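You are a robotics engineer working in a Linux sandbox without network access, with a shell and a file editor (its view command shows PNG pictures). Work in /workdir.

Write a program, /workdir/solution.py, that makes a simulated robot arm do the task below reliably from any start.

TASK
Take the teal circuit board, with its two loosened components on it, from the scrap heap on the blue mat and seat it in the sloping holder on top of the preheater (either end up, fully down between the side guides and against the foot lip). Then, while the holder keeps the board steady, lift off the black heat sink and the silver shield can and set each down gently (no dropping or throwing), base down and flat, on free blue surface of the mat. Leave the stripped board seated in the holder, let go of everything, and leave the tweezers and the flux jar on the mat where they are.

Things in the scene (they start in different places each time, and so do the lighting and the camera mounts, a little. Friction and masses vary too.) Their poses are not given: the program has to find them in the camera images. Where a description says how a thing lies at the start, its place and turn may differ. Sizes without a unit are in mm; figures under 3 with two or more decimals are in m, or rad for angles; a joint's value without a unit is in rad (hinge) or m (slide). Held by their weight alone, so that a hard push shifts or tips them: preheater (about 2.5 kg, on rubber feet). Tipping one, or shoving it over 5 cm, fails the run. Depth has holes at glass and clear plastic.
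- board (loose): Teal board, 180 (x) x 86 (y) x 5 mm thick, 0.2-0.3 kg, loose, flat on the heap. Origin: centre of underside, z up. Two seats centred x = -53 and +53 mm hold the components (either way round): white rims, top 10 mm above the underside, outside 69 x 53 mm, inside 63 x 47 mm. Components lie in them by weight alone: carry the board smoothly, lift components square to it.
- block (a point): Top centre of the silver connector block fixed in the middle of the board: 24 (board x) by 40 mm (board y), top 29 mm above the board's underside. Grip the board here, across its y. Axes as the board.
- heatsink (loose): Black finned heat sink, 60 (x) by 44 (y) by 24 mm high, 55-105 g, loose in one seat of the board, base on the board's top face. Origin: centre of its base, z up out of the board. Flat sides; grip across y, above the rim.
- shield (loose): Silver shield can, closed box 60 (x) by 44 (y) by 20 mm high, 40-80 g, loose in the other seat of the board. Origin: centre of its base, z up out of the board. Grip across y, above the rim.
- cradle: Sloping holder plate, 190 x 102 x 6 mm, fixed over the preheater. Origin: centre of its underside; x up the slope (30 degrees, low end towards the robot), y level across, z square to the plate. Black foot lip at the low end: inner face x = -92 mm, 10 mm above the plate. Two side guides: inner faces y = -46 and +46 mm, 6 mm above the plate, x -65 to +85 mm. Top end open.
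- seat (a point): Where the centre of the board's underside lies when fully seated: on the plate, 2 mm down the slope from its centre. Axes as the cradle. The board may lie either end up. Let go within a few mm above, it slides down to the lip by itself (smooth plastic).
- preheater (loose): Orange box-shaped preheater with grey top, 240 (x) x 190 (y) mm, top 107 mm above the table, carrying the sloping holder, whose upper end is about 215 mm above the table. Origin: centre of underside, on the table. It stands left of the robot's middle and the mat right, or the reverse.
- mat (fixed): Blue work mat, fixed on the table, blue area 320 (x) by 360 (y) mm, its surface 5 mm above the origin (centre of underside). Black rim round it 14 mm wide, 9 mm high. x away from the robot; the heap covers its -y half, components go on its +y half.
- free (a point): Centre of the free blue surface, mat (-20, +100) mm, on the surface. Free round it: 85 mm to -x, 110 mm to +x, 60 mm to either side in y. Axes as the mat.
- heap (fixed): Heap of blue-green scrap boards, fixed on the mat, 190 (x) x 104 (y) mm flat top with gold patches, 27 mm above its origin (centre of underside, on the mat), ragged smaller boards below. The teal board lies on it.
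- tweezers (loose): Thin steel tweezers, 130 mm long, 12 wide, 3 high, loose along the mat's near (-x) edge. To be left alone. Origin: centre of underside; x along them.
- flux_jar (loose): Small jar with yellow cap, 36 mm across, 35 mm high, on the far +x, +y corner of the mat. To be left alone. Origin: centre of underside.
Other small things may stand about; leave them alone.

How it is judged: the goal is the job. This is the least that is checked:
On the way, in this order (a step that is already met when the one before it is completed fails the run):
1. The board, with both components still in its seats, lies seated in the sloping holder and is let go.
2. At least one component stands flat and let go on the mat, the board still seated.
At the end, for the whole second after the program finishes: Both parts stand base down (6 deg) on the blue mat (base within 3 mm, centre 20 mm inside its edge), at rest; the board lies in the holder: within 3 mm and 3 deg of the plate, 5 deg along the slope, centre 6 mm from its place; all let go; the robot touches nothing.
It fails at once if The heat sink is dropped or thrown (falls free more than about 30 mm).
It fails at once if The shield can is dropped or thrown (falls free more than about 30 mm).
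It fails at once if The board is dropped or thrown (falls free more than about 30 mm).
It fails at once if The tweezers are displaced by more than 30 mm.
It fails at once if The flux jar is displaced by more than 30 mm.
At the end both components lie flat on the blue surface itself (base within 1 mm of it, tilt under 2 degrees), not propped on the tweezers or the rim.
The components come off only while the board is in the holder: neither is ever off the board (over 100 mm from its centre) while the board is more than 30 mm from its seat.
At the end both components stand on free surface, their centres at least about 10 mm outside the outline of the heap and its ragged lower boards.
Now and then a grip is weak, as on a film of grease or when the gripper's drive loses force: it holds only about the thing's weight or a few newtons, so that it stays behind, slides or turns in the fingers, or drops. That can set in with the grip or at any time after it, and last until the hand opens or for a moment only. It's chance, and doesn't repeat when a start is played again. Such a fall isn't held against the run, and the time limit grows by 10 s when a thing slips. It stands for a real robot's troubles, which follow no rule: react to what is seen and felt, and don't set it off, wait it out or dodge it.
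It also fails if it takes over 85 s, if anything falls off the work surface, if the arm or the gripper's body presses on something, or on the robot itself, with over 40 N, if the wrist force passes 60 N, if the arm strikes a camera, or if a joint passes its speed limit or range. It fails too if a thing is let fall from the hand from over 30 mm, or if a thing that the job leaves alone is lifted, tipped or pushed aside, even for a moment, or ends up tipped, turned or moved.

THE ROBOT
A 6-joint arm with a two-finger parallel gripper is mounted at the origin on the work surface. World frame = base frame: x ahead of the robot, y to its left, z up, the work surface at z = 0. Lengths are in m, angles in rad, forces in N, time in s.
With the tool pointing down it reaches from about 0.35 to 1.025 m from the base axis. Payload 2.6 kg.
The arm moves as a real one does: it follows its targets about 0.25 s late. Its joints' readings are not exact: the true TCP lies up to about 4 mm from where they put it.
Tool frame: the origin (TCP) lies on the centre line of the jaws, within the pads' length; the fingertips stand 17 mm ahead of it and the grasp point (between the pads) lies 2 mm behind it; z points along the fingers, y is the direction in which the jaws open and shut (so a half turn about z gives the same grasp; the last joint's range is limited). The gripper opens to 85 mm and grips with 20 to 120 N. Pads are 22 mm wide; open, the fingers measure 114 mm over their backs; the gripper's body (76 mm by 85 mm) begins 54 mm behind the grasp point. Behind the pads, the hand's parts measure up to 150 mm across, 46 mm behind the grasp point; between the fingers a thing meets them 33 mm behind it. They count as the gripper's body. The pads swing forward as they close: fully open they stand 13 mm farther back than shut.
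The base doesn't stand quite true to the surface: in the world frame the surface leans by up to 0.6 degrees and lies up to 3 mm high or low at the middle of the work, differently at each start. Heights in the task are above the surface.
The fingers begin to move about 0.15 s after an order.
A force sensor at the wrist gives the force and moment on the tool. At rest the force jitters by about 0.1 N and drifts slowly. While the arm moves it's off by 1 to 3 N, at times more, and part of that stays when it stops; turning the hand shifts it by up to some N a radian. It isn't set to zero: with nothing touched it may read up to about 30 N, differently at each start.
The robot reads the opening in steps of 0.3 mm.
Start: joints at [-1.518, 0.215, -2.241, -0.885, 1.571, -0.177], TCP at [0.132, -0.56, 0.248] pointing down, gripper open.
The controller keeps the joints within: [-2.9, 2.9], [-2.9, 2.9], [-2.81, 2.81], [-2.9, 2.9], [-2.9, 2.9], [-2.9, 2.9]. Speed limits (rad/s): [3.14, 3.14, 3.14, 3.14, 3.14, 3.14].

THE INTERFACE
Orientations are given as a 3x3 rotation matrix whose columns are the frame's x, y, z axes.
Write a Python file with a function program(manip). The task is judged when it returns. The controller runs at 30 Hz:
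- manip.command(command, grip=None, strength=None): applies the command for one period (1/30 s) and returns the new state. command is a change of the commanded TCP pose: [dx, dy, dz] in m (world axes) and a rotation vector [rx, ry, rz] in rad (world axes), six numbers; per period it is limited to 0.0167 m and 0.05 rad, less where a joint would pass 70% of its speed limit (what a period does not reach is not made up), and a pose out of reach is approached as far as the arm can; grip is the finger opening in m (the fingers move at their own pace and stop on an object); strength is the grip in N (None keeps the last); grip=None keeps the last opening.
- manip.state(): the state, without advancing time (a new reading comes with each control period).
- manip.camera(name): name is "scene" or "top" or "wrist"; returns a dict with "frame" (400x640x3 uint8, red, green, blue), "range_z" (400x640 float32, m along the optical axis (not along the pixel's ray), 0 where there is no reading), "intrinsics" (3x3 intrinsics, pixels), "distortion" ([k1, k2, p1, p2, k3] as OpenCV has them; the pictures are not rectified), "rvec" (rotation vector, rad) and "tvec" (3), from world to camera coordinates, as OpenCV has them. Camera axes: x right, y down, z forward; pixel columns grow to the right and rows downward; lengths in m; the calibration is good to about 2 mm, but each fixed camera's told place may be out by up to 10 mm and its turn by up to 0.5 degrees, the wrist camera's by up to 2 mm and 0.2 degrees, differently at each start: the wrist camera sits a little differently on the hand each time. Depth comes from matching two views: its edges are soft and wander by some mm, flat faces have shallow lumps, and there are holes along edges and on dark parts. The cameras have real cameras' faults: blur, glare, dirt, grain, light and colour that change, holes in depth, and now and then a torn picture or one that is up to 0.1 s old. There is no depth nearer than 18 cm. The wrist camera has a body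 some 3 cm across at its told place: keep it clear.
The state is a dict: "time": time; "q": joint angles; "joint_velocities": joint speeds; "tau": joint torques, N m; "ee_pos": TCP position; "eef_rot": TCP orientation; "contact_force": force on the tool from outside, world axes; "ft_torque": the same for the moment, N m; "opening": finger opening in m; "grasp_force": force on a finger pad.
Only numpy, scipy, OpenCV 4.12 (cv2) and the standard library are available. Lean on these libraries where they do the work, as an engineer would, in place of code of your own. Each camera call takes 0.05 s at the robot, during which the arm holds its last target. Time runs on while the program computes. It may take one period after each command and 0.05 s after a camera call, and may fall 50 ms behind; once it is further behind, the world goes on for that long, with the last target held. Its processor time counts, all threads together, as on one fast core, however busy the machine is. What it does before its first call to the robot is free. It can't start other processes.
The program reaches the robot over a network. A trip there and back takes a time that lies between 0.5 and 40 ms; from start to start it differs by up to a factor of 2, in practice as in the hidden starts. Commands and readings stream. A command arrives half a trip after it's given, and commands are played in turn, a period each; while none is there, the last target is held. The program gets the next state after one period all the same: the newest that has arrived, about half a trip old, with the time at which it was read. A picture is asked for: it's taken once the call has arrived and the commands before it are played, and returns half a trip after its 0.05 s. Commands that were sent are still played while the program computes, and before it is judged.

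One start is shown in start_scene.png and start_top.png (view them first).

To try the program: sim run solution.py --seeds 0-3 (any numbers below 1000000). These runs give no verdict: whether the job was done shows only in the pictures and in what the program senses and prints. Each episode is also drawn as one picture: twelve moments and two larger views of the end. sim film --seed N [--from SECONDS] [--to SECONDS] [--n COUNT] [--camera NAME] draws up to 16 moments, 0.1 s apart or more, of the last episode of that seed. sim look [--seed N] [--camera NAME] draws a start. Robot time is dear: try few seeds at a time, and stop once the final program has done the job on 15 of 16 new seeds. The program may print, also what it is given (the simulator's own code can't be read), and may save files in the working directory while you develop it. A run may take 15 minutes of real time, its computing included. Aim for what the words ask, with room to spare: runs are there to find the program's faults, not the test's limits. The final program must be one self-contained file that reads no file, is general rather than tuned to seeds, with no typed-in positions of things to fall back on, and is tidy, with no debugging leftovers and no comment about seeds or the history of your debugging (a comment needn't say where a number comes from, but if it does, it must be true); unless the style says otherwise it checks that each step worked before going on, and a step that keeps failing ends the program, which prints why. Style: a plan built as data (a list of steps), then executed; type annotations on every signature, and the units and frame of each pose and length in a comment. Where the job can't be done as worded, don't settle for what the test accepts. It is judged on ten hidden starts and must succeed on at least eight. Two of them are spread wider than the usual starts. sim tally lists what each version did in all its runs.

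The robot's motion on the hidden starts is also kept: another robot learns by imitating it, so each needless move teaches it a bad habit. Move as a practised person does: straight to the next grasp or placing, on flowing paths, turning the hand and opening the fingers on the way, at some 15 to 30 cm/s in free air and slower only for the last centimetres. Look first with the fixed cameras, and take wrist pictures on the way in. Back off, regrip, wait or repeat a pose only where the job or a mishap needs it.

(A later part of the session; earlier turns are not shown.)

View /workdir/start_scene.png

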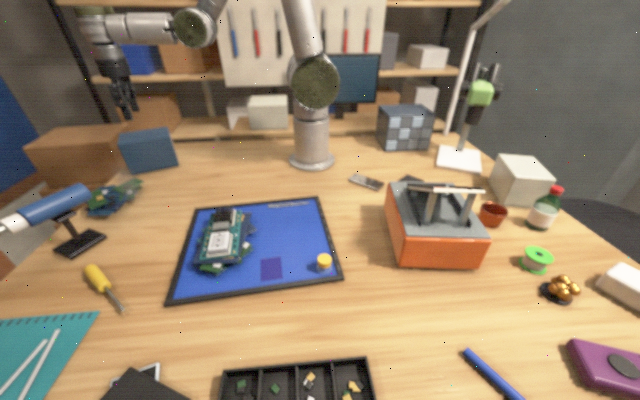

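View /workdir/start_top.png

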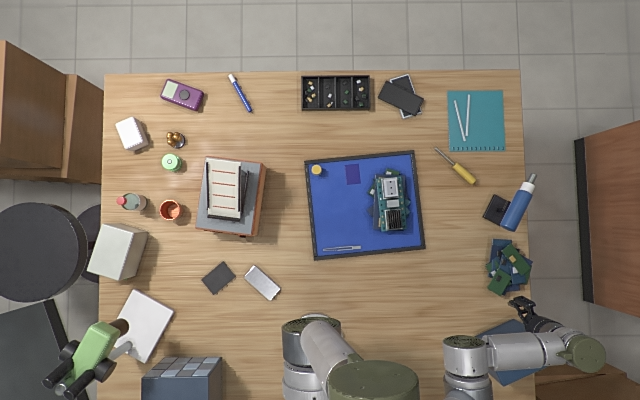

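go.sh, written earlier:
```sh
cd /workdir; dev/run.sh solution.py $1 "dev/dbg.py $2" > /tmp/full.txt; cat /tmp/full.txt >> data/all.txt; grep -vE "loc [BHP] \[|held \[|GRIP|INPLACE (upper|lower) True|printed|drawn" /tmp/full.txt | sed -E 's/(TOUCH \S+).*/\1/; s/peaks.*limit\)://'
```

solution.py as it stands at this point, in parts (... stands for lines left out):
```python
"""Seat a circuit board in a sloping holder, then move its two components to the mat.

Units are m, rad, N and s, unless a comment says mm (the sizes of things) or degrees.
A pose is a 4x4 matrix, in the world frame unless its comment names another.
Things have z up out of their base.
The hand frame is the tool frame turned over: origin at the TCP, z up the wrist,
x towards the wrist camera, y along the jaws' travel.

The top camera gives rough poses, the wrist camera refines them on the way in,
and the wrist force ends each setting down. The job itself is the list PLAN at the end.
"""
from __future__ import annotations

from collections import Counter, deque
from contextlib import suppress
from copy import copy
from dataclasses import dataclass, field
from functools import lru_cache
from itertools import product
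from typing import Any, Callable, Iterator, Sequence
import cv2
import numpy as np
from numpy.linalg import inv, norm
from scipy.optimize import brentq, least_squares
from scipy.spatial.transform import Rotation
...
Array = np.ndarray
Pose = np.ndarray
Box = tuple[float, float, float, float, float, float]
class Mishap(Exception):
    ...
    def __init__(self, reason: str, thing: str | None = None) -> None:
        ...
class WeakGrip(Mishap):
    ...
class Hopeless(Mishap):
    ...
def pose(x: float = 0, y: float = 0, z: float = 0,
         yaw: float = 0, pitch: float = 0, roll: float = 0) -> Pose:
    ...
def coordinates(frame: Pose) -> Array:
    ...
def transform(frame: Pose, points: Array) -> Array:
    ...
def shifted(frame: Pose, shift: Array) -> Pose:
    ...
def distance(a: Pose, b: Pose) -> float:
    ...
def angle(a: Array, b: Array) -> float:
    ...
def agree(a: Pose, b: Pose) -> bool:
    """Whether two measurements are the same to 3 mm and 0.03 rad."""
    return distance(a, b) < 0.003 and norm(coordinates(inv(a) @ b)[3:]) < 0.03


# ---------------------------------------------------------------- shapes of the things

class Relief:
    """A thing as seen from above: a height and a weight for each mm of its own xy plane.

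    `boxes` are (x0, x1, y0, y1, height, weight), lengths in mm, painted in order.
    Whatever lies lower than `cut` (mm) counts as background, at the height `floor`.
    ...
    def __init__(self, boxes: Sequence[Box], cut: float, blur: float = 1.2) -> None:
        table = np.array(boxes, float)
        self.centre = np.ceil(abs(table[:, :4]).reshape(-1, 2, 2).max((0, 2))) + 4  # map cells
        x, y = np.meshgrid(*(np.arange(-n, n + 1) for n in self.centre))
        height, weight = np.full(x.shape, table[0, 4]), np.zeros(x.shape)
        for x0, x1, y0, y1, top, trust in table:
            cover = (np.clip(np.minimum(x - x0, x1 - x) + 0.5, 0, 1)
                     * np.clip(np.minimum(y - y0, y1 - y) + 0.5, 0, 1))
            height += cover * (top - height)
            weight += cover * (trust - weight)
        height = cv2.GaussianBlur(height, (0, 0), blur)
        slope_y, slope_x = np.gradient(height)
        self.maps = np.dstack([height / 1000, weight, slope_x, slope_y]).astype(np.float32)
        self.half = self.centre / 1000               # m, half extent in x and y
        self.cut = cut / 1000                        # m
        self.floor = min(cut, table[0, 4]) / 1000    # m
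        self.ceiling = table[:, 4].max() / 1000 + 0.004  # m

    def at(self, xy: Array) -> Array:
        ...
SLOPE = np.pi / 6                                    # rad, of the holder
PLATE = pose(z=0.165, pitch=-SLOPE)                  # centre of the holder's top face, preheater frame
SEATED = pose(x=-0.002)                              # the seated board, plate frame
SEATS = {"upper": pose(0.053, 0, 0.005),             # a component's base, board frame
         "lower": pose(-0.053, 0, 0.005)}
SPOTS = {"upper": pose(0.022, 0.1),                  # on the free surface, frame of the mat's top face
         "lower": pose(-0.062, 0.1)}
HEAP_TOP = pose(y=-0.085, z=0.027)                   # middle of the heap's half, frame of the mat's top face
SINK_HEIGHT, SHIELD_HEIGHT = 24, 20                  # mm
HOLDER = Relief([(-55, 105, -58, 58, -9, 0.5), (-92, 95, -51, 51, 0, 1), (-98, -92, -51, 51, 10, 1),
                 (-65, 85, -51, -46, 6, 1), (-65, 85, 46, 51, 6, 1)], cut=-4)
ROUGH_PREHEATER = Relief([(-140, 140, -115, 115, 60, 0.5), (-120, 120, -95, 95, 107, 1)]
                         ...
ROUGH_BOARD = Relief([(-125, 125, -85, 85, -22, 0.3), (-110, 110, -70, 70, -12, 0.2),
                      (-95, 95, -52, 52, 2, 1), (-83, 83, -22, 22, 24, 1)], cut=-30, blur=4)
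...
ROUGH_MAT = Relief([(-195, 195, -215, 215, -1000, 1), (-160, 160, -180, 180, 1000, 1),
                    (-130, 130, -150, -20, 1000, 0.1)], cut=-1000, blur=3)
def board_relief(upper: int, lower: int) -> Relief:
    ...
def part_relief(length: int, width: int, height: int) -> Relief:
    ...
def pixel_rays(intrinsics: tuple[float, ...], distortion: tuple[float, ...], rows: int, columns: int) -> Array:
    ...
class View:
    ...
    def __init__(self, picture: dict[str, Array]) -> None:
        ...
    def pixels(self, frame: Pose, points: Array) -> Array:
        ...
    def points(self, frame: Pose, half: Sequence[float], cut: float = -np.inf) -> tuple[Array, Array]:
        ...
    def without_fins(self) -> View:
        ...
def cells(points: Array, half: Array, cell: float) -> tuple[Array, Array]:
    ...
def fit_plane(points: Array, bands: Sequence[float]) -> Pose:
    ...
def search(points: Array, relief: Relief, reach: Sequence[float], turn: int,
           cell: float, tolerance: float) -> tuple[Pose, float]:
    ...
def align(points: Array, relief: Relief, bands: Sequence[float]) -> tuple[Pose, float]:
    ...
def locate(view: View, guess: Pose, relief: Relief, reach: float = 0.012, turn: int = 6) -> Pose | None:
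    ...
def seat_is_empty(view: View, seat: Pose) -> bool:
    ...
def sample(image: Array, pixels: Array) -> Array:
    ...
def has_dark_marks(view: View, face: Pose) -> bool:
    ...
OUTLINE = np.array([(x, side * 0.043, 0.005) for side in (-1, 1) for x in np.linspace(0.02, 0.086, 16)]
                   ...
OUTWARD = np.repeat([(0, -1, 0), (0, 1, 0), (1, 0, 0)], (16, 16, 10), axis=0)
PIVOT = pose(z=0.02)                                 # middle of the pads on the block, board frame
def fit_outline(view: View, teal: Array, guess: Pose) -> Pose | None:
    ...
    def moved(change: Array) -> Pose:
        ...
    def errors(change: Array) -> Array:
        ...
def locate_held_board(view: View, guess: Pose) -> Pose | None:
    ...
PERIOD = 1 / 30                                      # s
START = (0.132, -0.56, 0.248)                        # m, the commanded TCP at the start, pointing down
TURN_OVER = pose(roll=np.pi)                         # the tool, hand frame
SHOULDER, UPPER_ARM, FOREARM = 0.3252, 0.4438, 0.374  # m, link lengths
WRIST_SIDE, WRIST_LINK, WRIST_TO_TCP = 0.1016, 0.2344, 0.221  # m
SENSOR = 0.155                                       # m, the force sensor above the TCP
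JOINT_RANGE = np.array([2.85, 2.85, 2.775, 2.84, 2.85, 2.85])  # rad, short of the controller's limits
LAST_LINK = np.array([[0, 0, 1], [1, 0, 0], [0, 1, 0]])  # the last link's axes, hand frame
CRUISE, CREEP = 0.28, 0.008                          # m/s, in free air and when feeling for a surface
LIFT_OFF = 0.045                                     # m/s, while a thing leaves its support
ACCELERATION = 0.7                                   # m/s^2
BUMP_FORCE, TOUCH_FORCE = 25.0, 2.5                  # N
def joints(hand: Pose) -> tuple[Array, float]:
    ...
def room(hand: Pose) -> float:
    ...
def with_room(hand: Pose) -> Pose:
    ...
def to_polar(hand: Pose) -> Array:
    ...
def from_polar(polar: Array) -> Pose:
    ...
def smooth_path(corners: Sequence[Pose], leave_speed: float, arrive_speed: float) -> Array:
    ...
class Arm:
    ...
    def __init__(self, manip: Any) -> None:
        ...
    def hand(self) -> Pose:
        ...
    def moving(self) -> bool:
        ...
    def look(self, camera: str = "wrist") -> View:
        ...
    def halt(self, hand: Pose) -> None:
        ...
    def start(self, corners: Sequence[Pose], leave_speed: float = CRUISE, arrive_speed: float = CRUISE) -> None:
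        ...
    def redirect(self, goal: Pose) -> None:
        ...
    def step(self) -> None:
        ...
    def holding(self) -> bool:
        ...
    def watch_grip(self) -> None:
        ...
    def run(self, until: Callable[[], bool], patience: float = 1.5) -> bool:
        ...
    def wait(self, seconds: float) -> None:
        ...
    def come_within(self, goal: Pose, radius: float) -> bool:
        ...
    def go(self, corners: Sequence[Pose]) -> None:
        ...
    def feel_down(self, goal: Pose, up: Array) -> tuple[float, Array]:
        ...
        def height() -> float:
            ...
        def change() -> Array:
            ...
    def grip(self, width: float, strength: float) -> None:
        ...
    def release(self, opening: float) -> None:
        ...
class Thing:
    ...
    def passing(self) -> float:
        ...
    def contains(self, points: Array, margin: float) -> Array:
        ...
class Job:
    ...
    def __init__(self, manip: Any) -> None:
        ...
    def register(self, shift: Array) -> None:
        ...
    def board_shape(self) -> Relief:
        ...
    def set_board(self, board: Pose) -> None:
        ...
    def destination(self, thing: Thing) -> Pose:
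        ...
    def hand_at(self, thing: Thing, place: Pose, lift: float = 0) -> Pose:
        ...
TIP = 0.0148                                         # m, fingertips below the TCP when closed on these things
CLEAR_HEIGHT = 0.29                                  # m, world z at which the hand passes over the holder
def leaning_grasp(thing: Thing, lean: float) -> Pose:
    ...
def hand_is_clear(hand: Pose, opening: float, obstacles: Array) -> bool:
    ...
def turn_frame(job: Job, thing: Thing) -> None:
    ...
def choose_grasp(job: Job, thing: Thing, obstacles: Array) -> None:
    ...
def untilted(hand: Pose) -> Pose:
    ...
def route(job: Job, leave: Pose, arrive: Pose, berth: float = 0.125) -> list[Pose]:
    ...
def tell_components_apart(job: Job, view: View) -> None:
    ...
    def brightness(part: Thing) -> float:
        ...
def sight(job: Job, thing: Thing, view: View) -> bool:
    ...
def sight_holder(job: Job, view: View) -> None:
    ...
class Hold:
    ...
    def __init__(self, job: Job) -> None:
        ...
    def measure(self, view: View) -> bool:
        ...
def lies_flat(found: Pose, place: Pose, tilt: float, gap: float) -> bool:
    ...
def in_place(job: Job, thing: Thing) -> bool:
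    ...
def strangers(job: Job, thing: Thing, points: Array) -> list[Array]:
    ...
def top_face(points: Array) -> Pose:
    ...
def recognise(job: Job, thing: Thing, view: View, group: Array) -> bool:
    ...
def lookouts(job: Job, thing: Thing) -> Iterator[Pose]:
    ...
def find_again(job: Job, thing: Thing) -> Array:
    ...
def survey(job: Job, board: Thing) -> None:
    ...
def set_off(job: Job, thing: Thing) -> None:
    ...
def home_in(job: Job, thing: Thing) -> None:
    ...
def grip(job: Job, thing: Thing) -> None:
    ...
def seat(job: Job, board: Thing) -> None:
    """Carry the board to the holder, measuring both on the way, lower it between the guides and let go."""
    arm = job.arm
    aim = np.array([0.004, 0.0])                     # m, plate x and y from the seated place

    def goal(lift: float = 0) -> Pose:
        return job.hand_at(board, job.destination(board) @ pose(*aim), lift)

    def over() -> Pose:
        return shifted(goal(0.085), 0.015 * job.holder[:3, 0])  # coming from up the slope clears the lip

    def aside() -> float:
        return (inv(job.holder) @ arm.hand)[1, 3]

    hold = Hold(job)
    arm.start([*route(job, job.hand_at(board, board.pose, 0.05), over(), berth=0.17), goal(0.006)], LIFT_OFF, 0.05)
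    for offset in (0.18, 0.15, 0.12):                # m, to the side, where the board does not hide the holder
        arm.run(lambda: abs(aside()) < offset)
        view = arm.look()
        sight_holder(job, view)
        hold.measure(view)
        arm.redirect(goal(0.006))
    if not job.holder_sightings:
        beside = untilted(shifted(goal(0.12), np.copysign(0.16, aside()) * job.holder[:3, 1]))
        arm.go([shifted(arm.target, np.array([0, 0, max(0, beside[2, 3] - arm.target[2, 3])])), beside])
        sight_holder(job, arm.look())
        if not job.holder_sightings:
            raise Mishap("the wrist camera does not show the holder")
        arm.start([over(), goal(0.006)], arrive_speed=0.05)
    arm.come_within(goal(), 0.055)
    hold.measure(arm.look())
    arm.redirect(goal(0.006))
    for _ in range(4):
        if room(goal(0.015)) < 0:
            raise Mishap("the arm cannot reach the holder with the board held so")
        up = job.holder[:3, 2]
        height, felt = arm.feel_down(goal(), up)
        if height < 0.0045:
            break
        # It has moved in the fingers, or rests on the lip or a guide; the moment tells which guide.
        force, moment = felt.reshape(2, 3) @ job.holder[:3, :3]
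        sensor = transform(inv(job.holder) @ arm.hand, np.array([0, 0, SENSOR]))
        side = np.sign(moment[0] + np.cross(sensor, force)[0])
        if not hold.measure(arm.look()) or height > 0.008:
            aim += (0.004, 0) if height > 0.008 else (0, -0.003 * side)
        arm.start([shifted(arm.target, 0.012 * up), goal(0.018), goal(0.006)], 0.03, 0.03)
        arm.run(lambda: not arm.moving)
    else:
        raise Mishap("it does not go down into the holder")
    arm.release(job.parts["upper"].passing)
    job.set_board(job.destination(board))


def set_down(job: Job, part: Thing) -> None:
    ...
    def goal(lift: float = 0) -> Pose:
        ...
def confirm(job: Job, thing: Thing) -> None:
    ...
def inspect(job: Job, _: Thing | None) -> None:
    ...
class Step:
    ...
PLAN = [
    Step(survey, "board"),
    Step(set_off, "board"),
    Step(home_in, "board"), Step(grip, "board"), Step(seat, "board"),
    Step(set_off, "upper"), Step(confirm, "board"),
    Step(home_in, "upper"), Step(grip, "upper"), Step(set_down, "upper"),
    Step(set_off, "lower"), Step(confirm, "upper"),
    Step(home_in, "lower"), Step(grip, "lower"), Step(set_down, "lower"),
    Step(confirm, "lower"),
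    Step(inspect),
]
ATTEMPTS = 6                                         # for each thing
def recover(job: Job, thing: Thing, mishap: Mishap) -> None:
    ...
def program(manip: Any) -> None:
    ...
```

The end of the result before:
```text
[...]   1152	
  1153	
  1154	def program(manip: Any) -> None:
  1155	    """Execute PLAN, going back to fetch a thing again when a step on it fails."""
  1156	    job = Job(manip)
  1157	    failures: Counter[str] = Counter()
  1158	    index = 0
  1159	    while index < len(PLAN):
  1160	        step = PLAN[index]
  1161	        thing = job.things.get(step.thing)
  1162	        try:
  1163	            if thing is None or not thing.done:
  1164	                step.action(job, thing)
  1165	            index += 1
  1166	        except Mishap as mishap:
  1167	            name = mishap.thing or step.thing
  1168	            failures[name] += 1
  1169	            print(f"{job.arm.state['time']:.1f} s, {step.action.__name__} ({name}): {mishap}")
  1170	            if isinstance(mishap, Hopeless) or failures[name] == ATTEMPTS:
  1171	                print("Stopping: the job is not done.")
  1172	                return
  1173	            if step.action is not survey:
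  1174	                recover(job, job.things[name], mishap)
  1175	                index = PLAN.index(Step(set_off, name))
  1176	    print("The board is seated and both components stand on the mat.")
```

```bash
cd /workdir && sed -n 266,373p solution.py; echo ......; sed -n 866,902p solution.py; cat dev/ed.py; cat dev/go.sh; cat dev/inject.py; cat dev/ends.py
```

```bash
cd /workdir && sim tally; ls; cat dev/dbg.py
```

```text
def align(points: Array, relief: Relief, bands: Sequence[float]) -> tuple[Pose, float]:
    """Robust six-axis fit of a relief, in the points' frame, and the share of them within 3 mm of it."""
    points = points[::1 + len(points) // 7000]
    fit = np.eye(4)
    for band in bands:
        local = transform(inv(fit), points)
        height, weight, slope_x, slope_y = relief.at(local[None, :, :2])[0].T
        above = points[:, 2] > relief.cut
        scale = 1 / np.sqrt(1 + slope_x ** 2 + slope_y ** 2)
        error = (np.where(above, local[:, 2], relief.floor) - height) * scale
        normal = np.c_[-slope_x, -slope_y, above] * scale[:, None]
        jacobian = np.c_[normal, np.cross(local, normal)]
        weighted = jacobian.T * (weight / (1 + (error / band) ** 2) ** 2)
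        step = np.linalg.solve(weighted @ jacobian + np.diag([1, 1, 1, 0.005, 0.005, 0.005]), weighted @ error)
        fit = fit @ pose(*step[:3], *step[:2:-1])
    return fit, float(weight[abs(error) < 0.003].sum() / max(weight.sum(), 1))


def locate(view: View, guess: Pose, relief: Relief, reach: float = 0.012, turn: int = 6) -> Pose | None:
    """Pose of a thing within `reach` (m) and `turn` (degrees) of a guess, if the wrist view shows it."""
    points, _ = view.points(guess, relief.half * (0.85, 0.7))
    if len(points) < 200:
        return None
    points = points[::1 + len(points) // 2000]
    rise = points[:, 2] - relief.at(points[None, :, :2])[0, :, 0]
    if (abs(rise) < 0.012).sum() < 50:
        return None
    guess = guess @ pose(z=np.median(rise[abs(rise) < 0.012]))
    points, _ = view.points(guess, relief.half + reach, relief.cut)
    guess = guess @ search(points, relief, (reach, reach), turn, 0.003, 0.005)[0]
    for bands in ((0.006, 0.004, 0.003, 0.002), (0.002, 0.0015, 0.0015)):
        points, _ = view.points(guess, relief.half, relief.cut)
        if len(points) < 200:
            return None
        fit, share = align(points, relief, bands)
        guess = guess @ fit
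    covered = len(np.unique(cells(points[points[:, 2] > relief.cut], np.array([50, 50]), 0.004)[0])) * 0.004 ** 2
    return guess if share > 0.85 and covered > 0.25 * np.prod(2 * relief.half) else None


def seat_is_empty(view: View, seat: Pose) -> bool:
    """Whether the board's bare face shows in this seat."""
    points, _ = view.points(seat, (0.024, 0.016))
    return len(points) > 100 and np.mean(points[:, 2] < 0.003) > 0.7


def sample(image: Array, pixels: Array) -> Array:
    """Values of an image at a 2-D array of (column, row) places."""
    return cv2.remap(image, pixels.astype(np.float32), None, cv2.INTER_LINEAR, borderMode=cv2.BORDER_REPLICATE)


def has_dark_marks(view: View, face: Pose) -> bool:
    """Whether a face's middle shows the gaps between fins or the shield's hole; the bases are plain."""
    x, y = np.meshgrid(*[np.linspace(-0.015, 0.015, 61)] * 2)  # m, face frame
    patch = cv2.GaussianBlur(sample(view.rgb, view.pixels(face, np.dstack([x, y, 0 * x]))).mean(2), (0, 0), 1.5)
    marks = cv2.morphologyEx(patch, cv2.MORPH_BLACKHAT, cv2.getStructuringElement(cv2.MORPH_ELLIPSE, (19, 19)))
    return marks[22:39, 22:39].max() > 9


# The outline of the board's top face where the wrist camera sees it in the hand:
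# points (m, board frame) on the two long edges and the far end, and their outward normals.
OUTLINE = np.array([(x, side * 0.043, 0.005) for side in (-1, 1) for x in np.linspace(0.02, 0.086, 16)]
                   + [(0.09, side * y, 0.005) for side in (-1, 1) for y in np.linspace(0.029, 0.04, 5)])
OUTWARD = np.repeat([(0, -1, 0), (0, 1, 0), (1, 0, 0)], (16, 16, 10), axis=0)
PIVOT = pose(z=0.02)                                 # middle of the pads on the block, board frame


def fit_outline(view: View, teal: Array, guess: Pose) -> Pose | None:
    """The board's pose from the edges of its teal face within a few mm of a guess."""
    start = view.pixels(guess, OUTLINE)
    along = view.pixels(guess, OUTLINE + 0.001 * np.cross((0, 0, 1), OUTWARD)) - start
    outward = along[:, ::-1] * (-1, 1) / norm(along, axis=1, keepdims=True)
    offsets = np.arange(-9, 9.1, 0.25)               # pixels
    fall = -np.gradient(sample(teal, start[:, None] + offsets[:, None] * outward[:, None]), offsets, axis=1)
    edge = start + offsets[fall.argmax(1), None] * outward
    spread = np.array([0.004, 0.003, 0.004, 0.005, 0.03, 0.005])  # m and rad: how far the guess may be out

    def moved(change: Array) -> Pose:
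        return guess @ PIVOT @ pose(*change * spread) @ inv(PIVOT)

    def errors(change: Array) -> Array:
        return np.r_[((view.pixels(moved(change), OUTLINE) - edge) * outward).sum(1), 0.7 * change]

    fit = least_squares(errors, np.zeros(6), loss="cauchy", f_scale=0.8, max_nfev=12, ftol=1e-3)
    good = (abs(fit.fun[:len(OUTLINE)]) < 1.3) & (fall.max(1) > 1)
    return moved(fit.x) if min(part.mean() for part in np.split(good, (16, 32))) > 0.55 else None


def locate_held_board(view: View, guess: Pose) -> Pose | None:
    """Pose of the board in the fingers, too near for depth; it may have slid or turned there."""
    teal = cv2.GaussianBlur(cv2.transform(view.rgb.astype(np.float32), np.array([[-0.75, 1, -0.25]])), (0, 0), 1.2)
    found = fit_outline(view, teal, guess)
    if found is not None:
        return found
    slides = np.array(list(product(np.arange(-0.012, 0.013, 0.003), [0], np.arange(-0.018, 0.004, 0.003))))
    candidates = []
    for pitch in np.radians(np.arange(-45, 46, 3)):
        turned = PIVOT @ pose(pitch=pitch) @ inv(PIVOT)
        inner, outer = (sample(teal, view.pixels(guess, transform(turned, OUTLINE + d * OUTWARD) + slides[:, None]))
                        for d in (-0.002, 0.002))
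        scores = np.tanh((inner - outer) / 25).sum(1)
        candidates.append((scores.max(), guess @ pose(*slides[scores.argmax()]) @ turned))
    found = fit_outline(view, teal, max(candidates, key=lambda entry: entry[0])[1])
    return None if found is None else fit_outline(view, teal, found)


# ---------------------------------------------------------------- the arm

......
    normals /= np.copysign(norm(normals, axis=1) + 1e-12, normals[:, 2])[:, None]
    support = (abs(points @ normals.T - (triples[:, 0] * normals).sum(1)) < 0.002).sum(0) * (normals[:, 2] > 0.6)
    face = pose(*triples[support.argmax(), 0])
    face[:3, :3] = Rotation.align_vectors(normals[support.argmax()], (0, 0, 1))[0].as_matrix()
    local = transform(inv(face), points)
    centre, (first, second), degrees = cv2.minAreaRect(local[:, :2].astype(np.float32))
    return face @ pose(*centre, yaw=np.radians(degrees + 90 * (second > first)))


def recognise(job: Job, thing: Thing, view: View, group: Array) -> bool:
    """Whether the thing lies, right side up, where this group of points (m, world) is; if so, note its pose."""
    face, before = top_face(group), thing.pose
    if thing is job.board:
        for depth in (0.027, 0.005):                 # the face is the components' tops or the board's own
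            job.set_board(face @ pose(z=-depth))
            tell_components_apart(job, view)
            if sight(job, thing, view):
                return True
        job.set_board(before)
        return False
    for yaw in (0, np.pi / 2):
        thing.pose = face @ pose(z=-thing.height / 1000, yaw=yaw)
        if sight(job, thing, view):
            return True
    thing.pose = before
    return False


def lookouts(job: Job, thing: Thing) -> Iterator[Pose]:
    """Hand poses to look from: over the thing's last place if that is near, over the hand's, then all round."""
    over = job.hand_at(thing, thing.pose, 0.09)
    places = [job.arm.hand, job.holder @ pose(x=-0.12), job.mat, job.holder @ pose(x=0.15)]
    if distance(job.arm.hand, over) < 0.11:
        yield over
    for place in places:
        yield with_room(pose(*place[:2, 3], CLEAR_HEIGHT, yaw=coordinates(job.holder)[3]))

class Ed:
    def __enter__(s): s.s=open('/workdir/solution.py').read();return s
    def __exit__(s,t,*a):
        if t is None: open('/workdir/solution.py','w').write(s.s)
    def rep(s,a,b):
        assert a in s.s,a
        s.s=s.s.replace(a,b)
    def between(s,a,b,new):
        i=s.s.index(a);j=s.s.index(b,i);s.s=s.s[:i]+new+s.s[j:]
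cd /workdir; dev/run.sh solution.py $1 "dev/dbg.py $2" > /tmp/full.txt; cat /tmp/full.txt >> data/all.txt; grep -vE "loc [BHP] \[|held \[|GRIP|INPLACE (upper|lower) True|printed|drawn" /tmp/full.txt | sed -E 's/(TOUCH \S+).*/\1/; s/peaks.*limit\)://'

import os
_sd=set_down
def _misplace(job,thing,place):
    """Gently leave the held thing somewhere wrong, rise, and pretend that it fell."""
    arm=job.arm;g=lambda l=0:job.hand_at(thing,place,l)
    arm.start([*route(job,job.hand_at(thing,thing.pose,.055),g(.12)),g(.006)],.045,.04)
    arm.run(lambda:distance(arm.hand,arm.gripped_at)>.005);thing.on_board=False
    arm.feel_down(g(),np.array([0,0,1.]));arm.release(thing.passing)
    arm.go([g(.06),with_room(pose(*place[:2,3]+(.03,.03),.25,0,-.2))]);print('MISPLACED',_f(place))
    raise Mishap('injected drop')
_n=Counter()
def _set_down(job,part):
    _n[part.name]+=1;side=np.sign((inv(job.holder)@job.mat)[1,3])
    if _n[part.name]==1:
        pre=job.holder@inv(PLATE)
        P={('A','upper'):job.mat@pose(.0,-.085,.027,.9),('A','lower'):job.mat@pose(-.07,.05,0,-.7),
           ('B','upper'):pre@pose(0,-side*.165,0,.2),('B','lower'):job.mat@pose(.0,.186,.004,.1)}.get((MODE,part.name))
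        if P is not None: _misplace(job,part,P)
    _sd(job,part)
_seat=seat
def _seat2(job,b):
    _n['b']+=1
    if _n['b']==1:
        if MODE=='A': _misplace(job,b,job.mat@pose(-.01,.08,0,.45))
        if MODE=='B': b.grasp=PIVOT@pose(pitch=.25)@inv(PIVOT)@pose(z=-.004)@b.grasp
        if MODE in'CD':
            global sight_holder
            real=sight_holder
            def biased(job,v):
                _n['h']+=1
                if MODE=='D' and _n['h']<4: return
                k=len(job.holder_sightings);real(job,v)
                if len(job.holder_sightings)>k: job.holder=job.holder@(pose(y=.0055) if MODE=='C' else pose(x=-.008))
            sight_holder=biased
    _seat(job,b)
    if MODE in'CD' and _n['b']==1: job.holder=pose(*np.median(job.holder_sightings[-3:],axis=0));job.set_board(job.destination(b))
PLAN[:]=[Step(_set_down if s.action is _sd else _seat2 if s.action is _seat else s.action,s.thing) for s in PLAN]
import cv2,numpy as np,glob,sys,os
ims=[]
for s in sys.argv[1:]:
    f=max(glob.glob(f'../pics/film_*_{s}.png'),key=os.path.getmtime);im=cv2.imread(f)[675:]
    a=cv2.resize(im[:,:600],(400,300),interpolation=cv2.INTER_AREA);b=cv2.resize(im[110:300,750:1065],(497,300),interpolation=cv2.INTER_CUBIC)
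    t=np.hstack([a,b]);cv2.putText(t,s,(5,40),0,1,(0,0,255),2);ims.append(t)
ims+=[ims[0]*0]*(len(ims)%2)
cv2.imwrite('/tmp/a.png',np.vstack([np.hstack(ims[i:i+2]) for i in range(0,len(ims),2)]))
```

```text
versions 1-1: 28 runs
version 2, dev/explore.py: 2 runs, on seeds 0-1; peak wrist force 2 N, highest fall 0 mm, largest shift of a thing to be left alone 0 mm
version 3, dev/_logged.py: 2 runs, on seeds 0-1; peak wrist force 60 N, highest fall 1 mm, largest shift of a thing to be left alone 0 mm
version 4, dev/_logged.py: 2 runs, on seeds 1,24; peak wrist force 0 N, highest fall 0 mm, largest shift of a thing to be left alone 0 mm
version 5, dev/_logged.py: 2 runs, on seeds 1,24; peak wrist force 31 N, highest fall 1 mm, largest shift of a thing to be left alone 0 mm
version 6, dev/_logged.py: 6 runs, on seeds 2-7; peak wrist force 11 N, highest fall 2 mm, largest shift of a thing to be left alone 0 mm
version 7, dev/_logged.py: 8 runs, on seeds 8-15; peak wrist force 13 N, highest fall 2 mm, largest shift of a thing to be left alone 0 mm
version 8, dev/_logged.py: 8 runs, on seeds 15,18,20,28-32; peak wrist force 22 N, highest fall 50 mm, largest shift of a thing to be left alone 0 mm
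version 9, dev/_logged.py: 12 runs, on seeds 33-44; peak wrist force 15 N, highest fall 2 mm, largest shift of a thing to be left alone 0 mm
version 10, dev/_logged.py: 1 runs, on seeds 36; peak wrist force 11 N, highest fall 2 mm, largest shift of a thing to be left alone 0 mm
version 11, dev/_logged.py: 1 runs, on seeds 41; peak wrist force 8 N, highest fall 2 mm, largest shift of a thing to be left alone 0 mm
version 12, dev/_logged.py: 1 runs, on seeds 33; peak wrist force 11 N, highest fall 1 mm, largest shift of a thing to be left alone 0 mm
version 13, dev/_logged.py: 1 runs, on seeds 38; peak wrist force 9 N, highest fall 3 mm, largest shift of a thing to be left alone 0 mm
The program as it stands hasn't run.
data
dev
pics
solution.py
start_scene.png
start_top.png

np.set_printoptions(suppress=True,linewidth=200)
_f=lambda T:None if T is None else (coordinates(T)*[1e3,1e3,1e3,57.3,57.3,57.3]).round(1)
_J=[]
_ji=Job.__init__
def _jinit(s,m): _ji(s,m);_J.append(s)
Job.__init__=_jinit
_t=lambda:f"{_J[0].arm.state['time']:.2f}" if _J else ''
_loc=locate
def locate(v,g,r,*a):
    T=_loc(v,g,r,*a);print(_t(),'loc','H' if r is HOLDER else 'B' if r.half[0]>.06 else 'P',_f(T),'d',None if T is None else _f(inv(g)@T));return T
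_lh=locate_held_board
def locate_held_board(v,g):
    T=_lh(v,g);print(_t(),'  held',None if T is None else _f(inv(g)@T));return T
_fd=Arm.feel_down
def _feel(s,g,up):
    r=_fd(s,g,up);print(_t(),'TOUCH',round(r[0]*1e3,1),r[1].round(2),_f(inv(g)@s.hand));return r
Arm.feel_down=_feel
_ip=in_place
def in_place(j,t):
    r=_ip(j,t);print(_t(),'INPLACE',t.name,r,_f(inv(j.destination(t))@t.pose));return r
_g=Arm.grip
def _grip(s,w,st):
    _g(s,w,st);print(_t(),'GRIP',round(s.state['opening']*1e3,1),round(s.state['grasp_force'],1),'pitch',_f(s.hand)[4])
Arm.grip=_grip
_st=Arm.step
def _step(s):
    _st(s)
    w=s.held_width>0 and s.state['grasp_force']<15
    if w!=getattr(s,'_w',False) and s.held_width>0: print(_t(),'WEAK' if w else 'weak over',round(s.state['grasp_force'],1))
    s._w=w
Arm.step=_step
```

```bash
cd /workdir/dev && python3 - <<'E'
from ed import Ed
with Ed() as e:
    e.rep("""A pose is a 4x4 matrix, in the world frame unless its comment names another.
Things have z up out of their base.
The hand frame is the tool frame turned over: origin at the TCP, z up the wrist,
x towards the wrist camera, y along the jaws' travel.
""","""A pose is a 4x4 matrix, in the world frame unless its comment names another. Things have z up
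out of their base. The hand frame is the tool frame turned over: origin at the TCP, z up the
wrist, x towards the wrist camera, y along the jaws' travel.
""")
    e.rep("Whatever lies lower than `cut` (mm) counts as background, at the height `floor`.","Whatever lies lower than `cut` (mm) counts as background, all at one height.")
    e.rep("# m\n        self.ceiling","# m, the background's height\n        self.ceiling")
    e.rep("Whether the thing lies, right side up, where this group","Whether the thing lies on a broad face where this group")
    e.rep("""goal(0.006)], LIFT_OFF, 0.05)
    for offset""","""goal(0.006)], LIFT_OFF, 0.05)
    arm.run(lambda: distance(arm.hand, arm.gripped_at) > 0.04)
    for offset""")
E
cd .. && python3 - <<'E'
s=open('dev/inject.py').read()
s=s.replace("        if MODE=='B': b.grasp","""        if MODE=='E':
            real=Arm.feel_down
            def once(s,g,up):
                Arm.feel_down=real
                g=shifted(g,.009*job.holder[:3,1]);s.redirect(shifted(g,.009*up));s.run(lambda:not s.moving);real(s,g,up);return 0.,np.zeros(6)
            Arm.feel_down=once
        if MODE=='B': b.grasp""")
open('dev/inject.py','w').write(s)
E
echo "MODE='A'" > /tmp/mode.py; sh dev/go.sh 36 "/tmp/mode.py dev/inject.py"; echo "MODE='E'" > /tmp/mode.py; sh dev/go.sh 40 "/tmp/mode.py dev/inject.py"
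```

```text
seed 36: ran (46.13 s, 0.31 s of it while the program computed)
   {'wrist_N': 13.92, 'joint_speed': 0.42}
    6.93 TOUCH 1.2
    MISPLACED [ 439.3 -107.3    5.5   25.8    0.7    0.1]
    8.8 s, _seat2 (board): injected drop
    9.73 loc B None d None
    9.73 INPLACE board False [-266.7 -242.   -29.4   19.4   28.3    9.8]
    12.6 s, _seat2 (board): the grip gives way
    17.70 TOUCH -0.6
    18.60 INPLACE board True [-0.9 -0.2  0.1 -0.5  0.1 -0.2]
    24.30 TOUCH 0.5
    MISPLACED [ 449.6 -272.2   33.1   51.6    0.6    0.4]
    26.4 s, _set_down (upper): injected drop
    27.37 loc P None d None
    30.36 INPLACE upper False [ -23.5 -184.3   27.2 -128.1    0.1   -0.2]
    35.98 TOUCH 0.3
    39.51 WEAK 8.4
    39.5 s, _set_down (lower): the grip gives way
    43.67 TOUCH 0.6
    The board is seated and both components stand on the mat.
1 run
seed 40: ran (34.12 s, 0.14 s of it while the program computed)
   {'wrist_N': 8.5, 'joint_speed': 0.51}
    9.64 TOUCH 5.7
    10.47 INPLACE board False [ 0.1  9.9  3.3 -0.1 -0.   4.2]
    10.47 INPLACE board False [ 0.2 10.   3.3 -0.2 -0.   4.2]
    10.47 INPLACE board False [ 0.1 10.1  3.3 -0.3 -0.   4.3]
    10.5 s, confirm (board): it does not lie flat where it belongs
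    11.55 INPLACE board False [-0.1 10.1  3.1 -0.3 -0.   4.3]
    14.15 loc H None d None
    14.15 loc H None d None
    14.15 loc H None d None
    16.06 TOUCH -0.0
    16.93 INPLACE board True [-0.1  0.   0.1 -0.2 -0.1 -0. ]
    22.70 TOUCH -0.1
    31.70 TOUCH -0.2
    The board is seated and both components stand on the mat.
1 run
```

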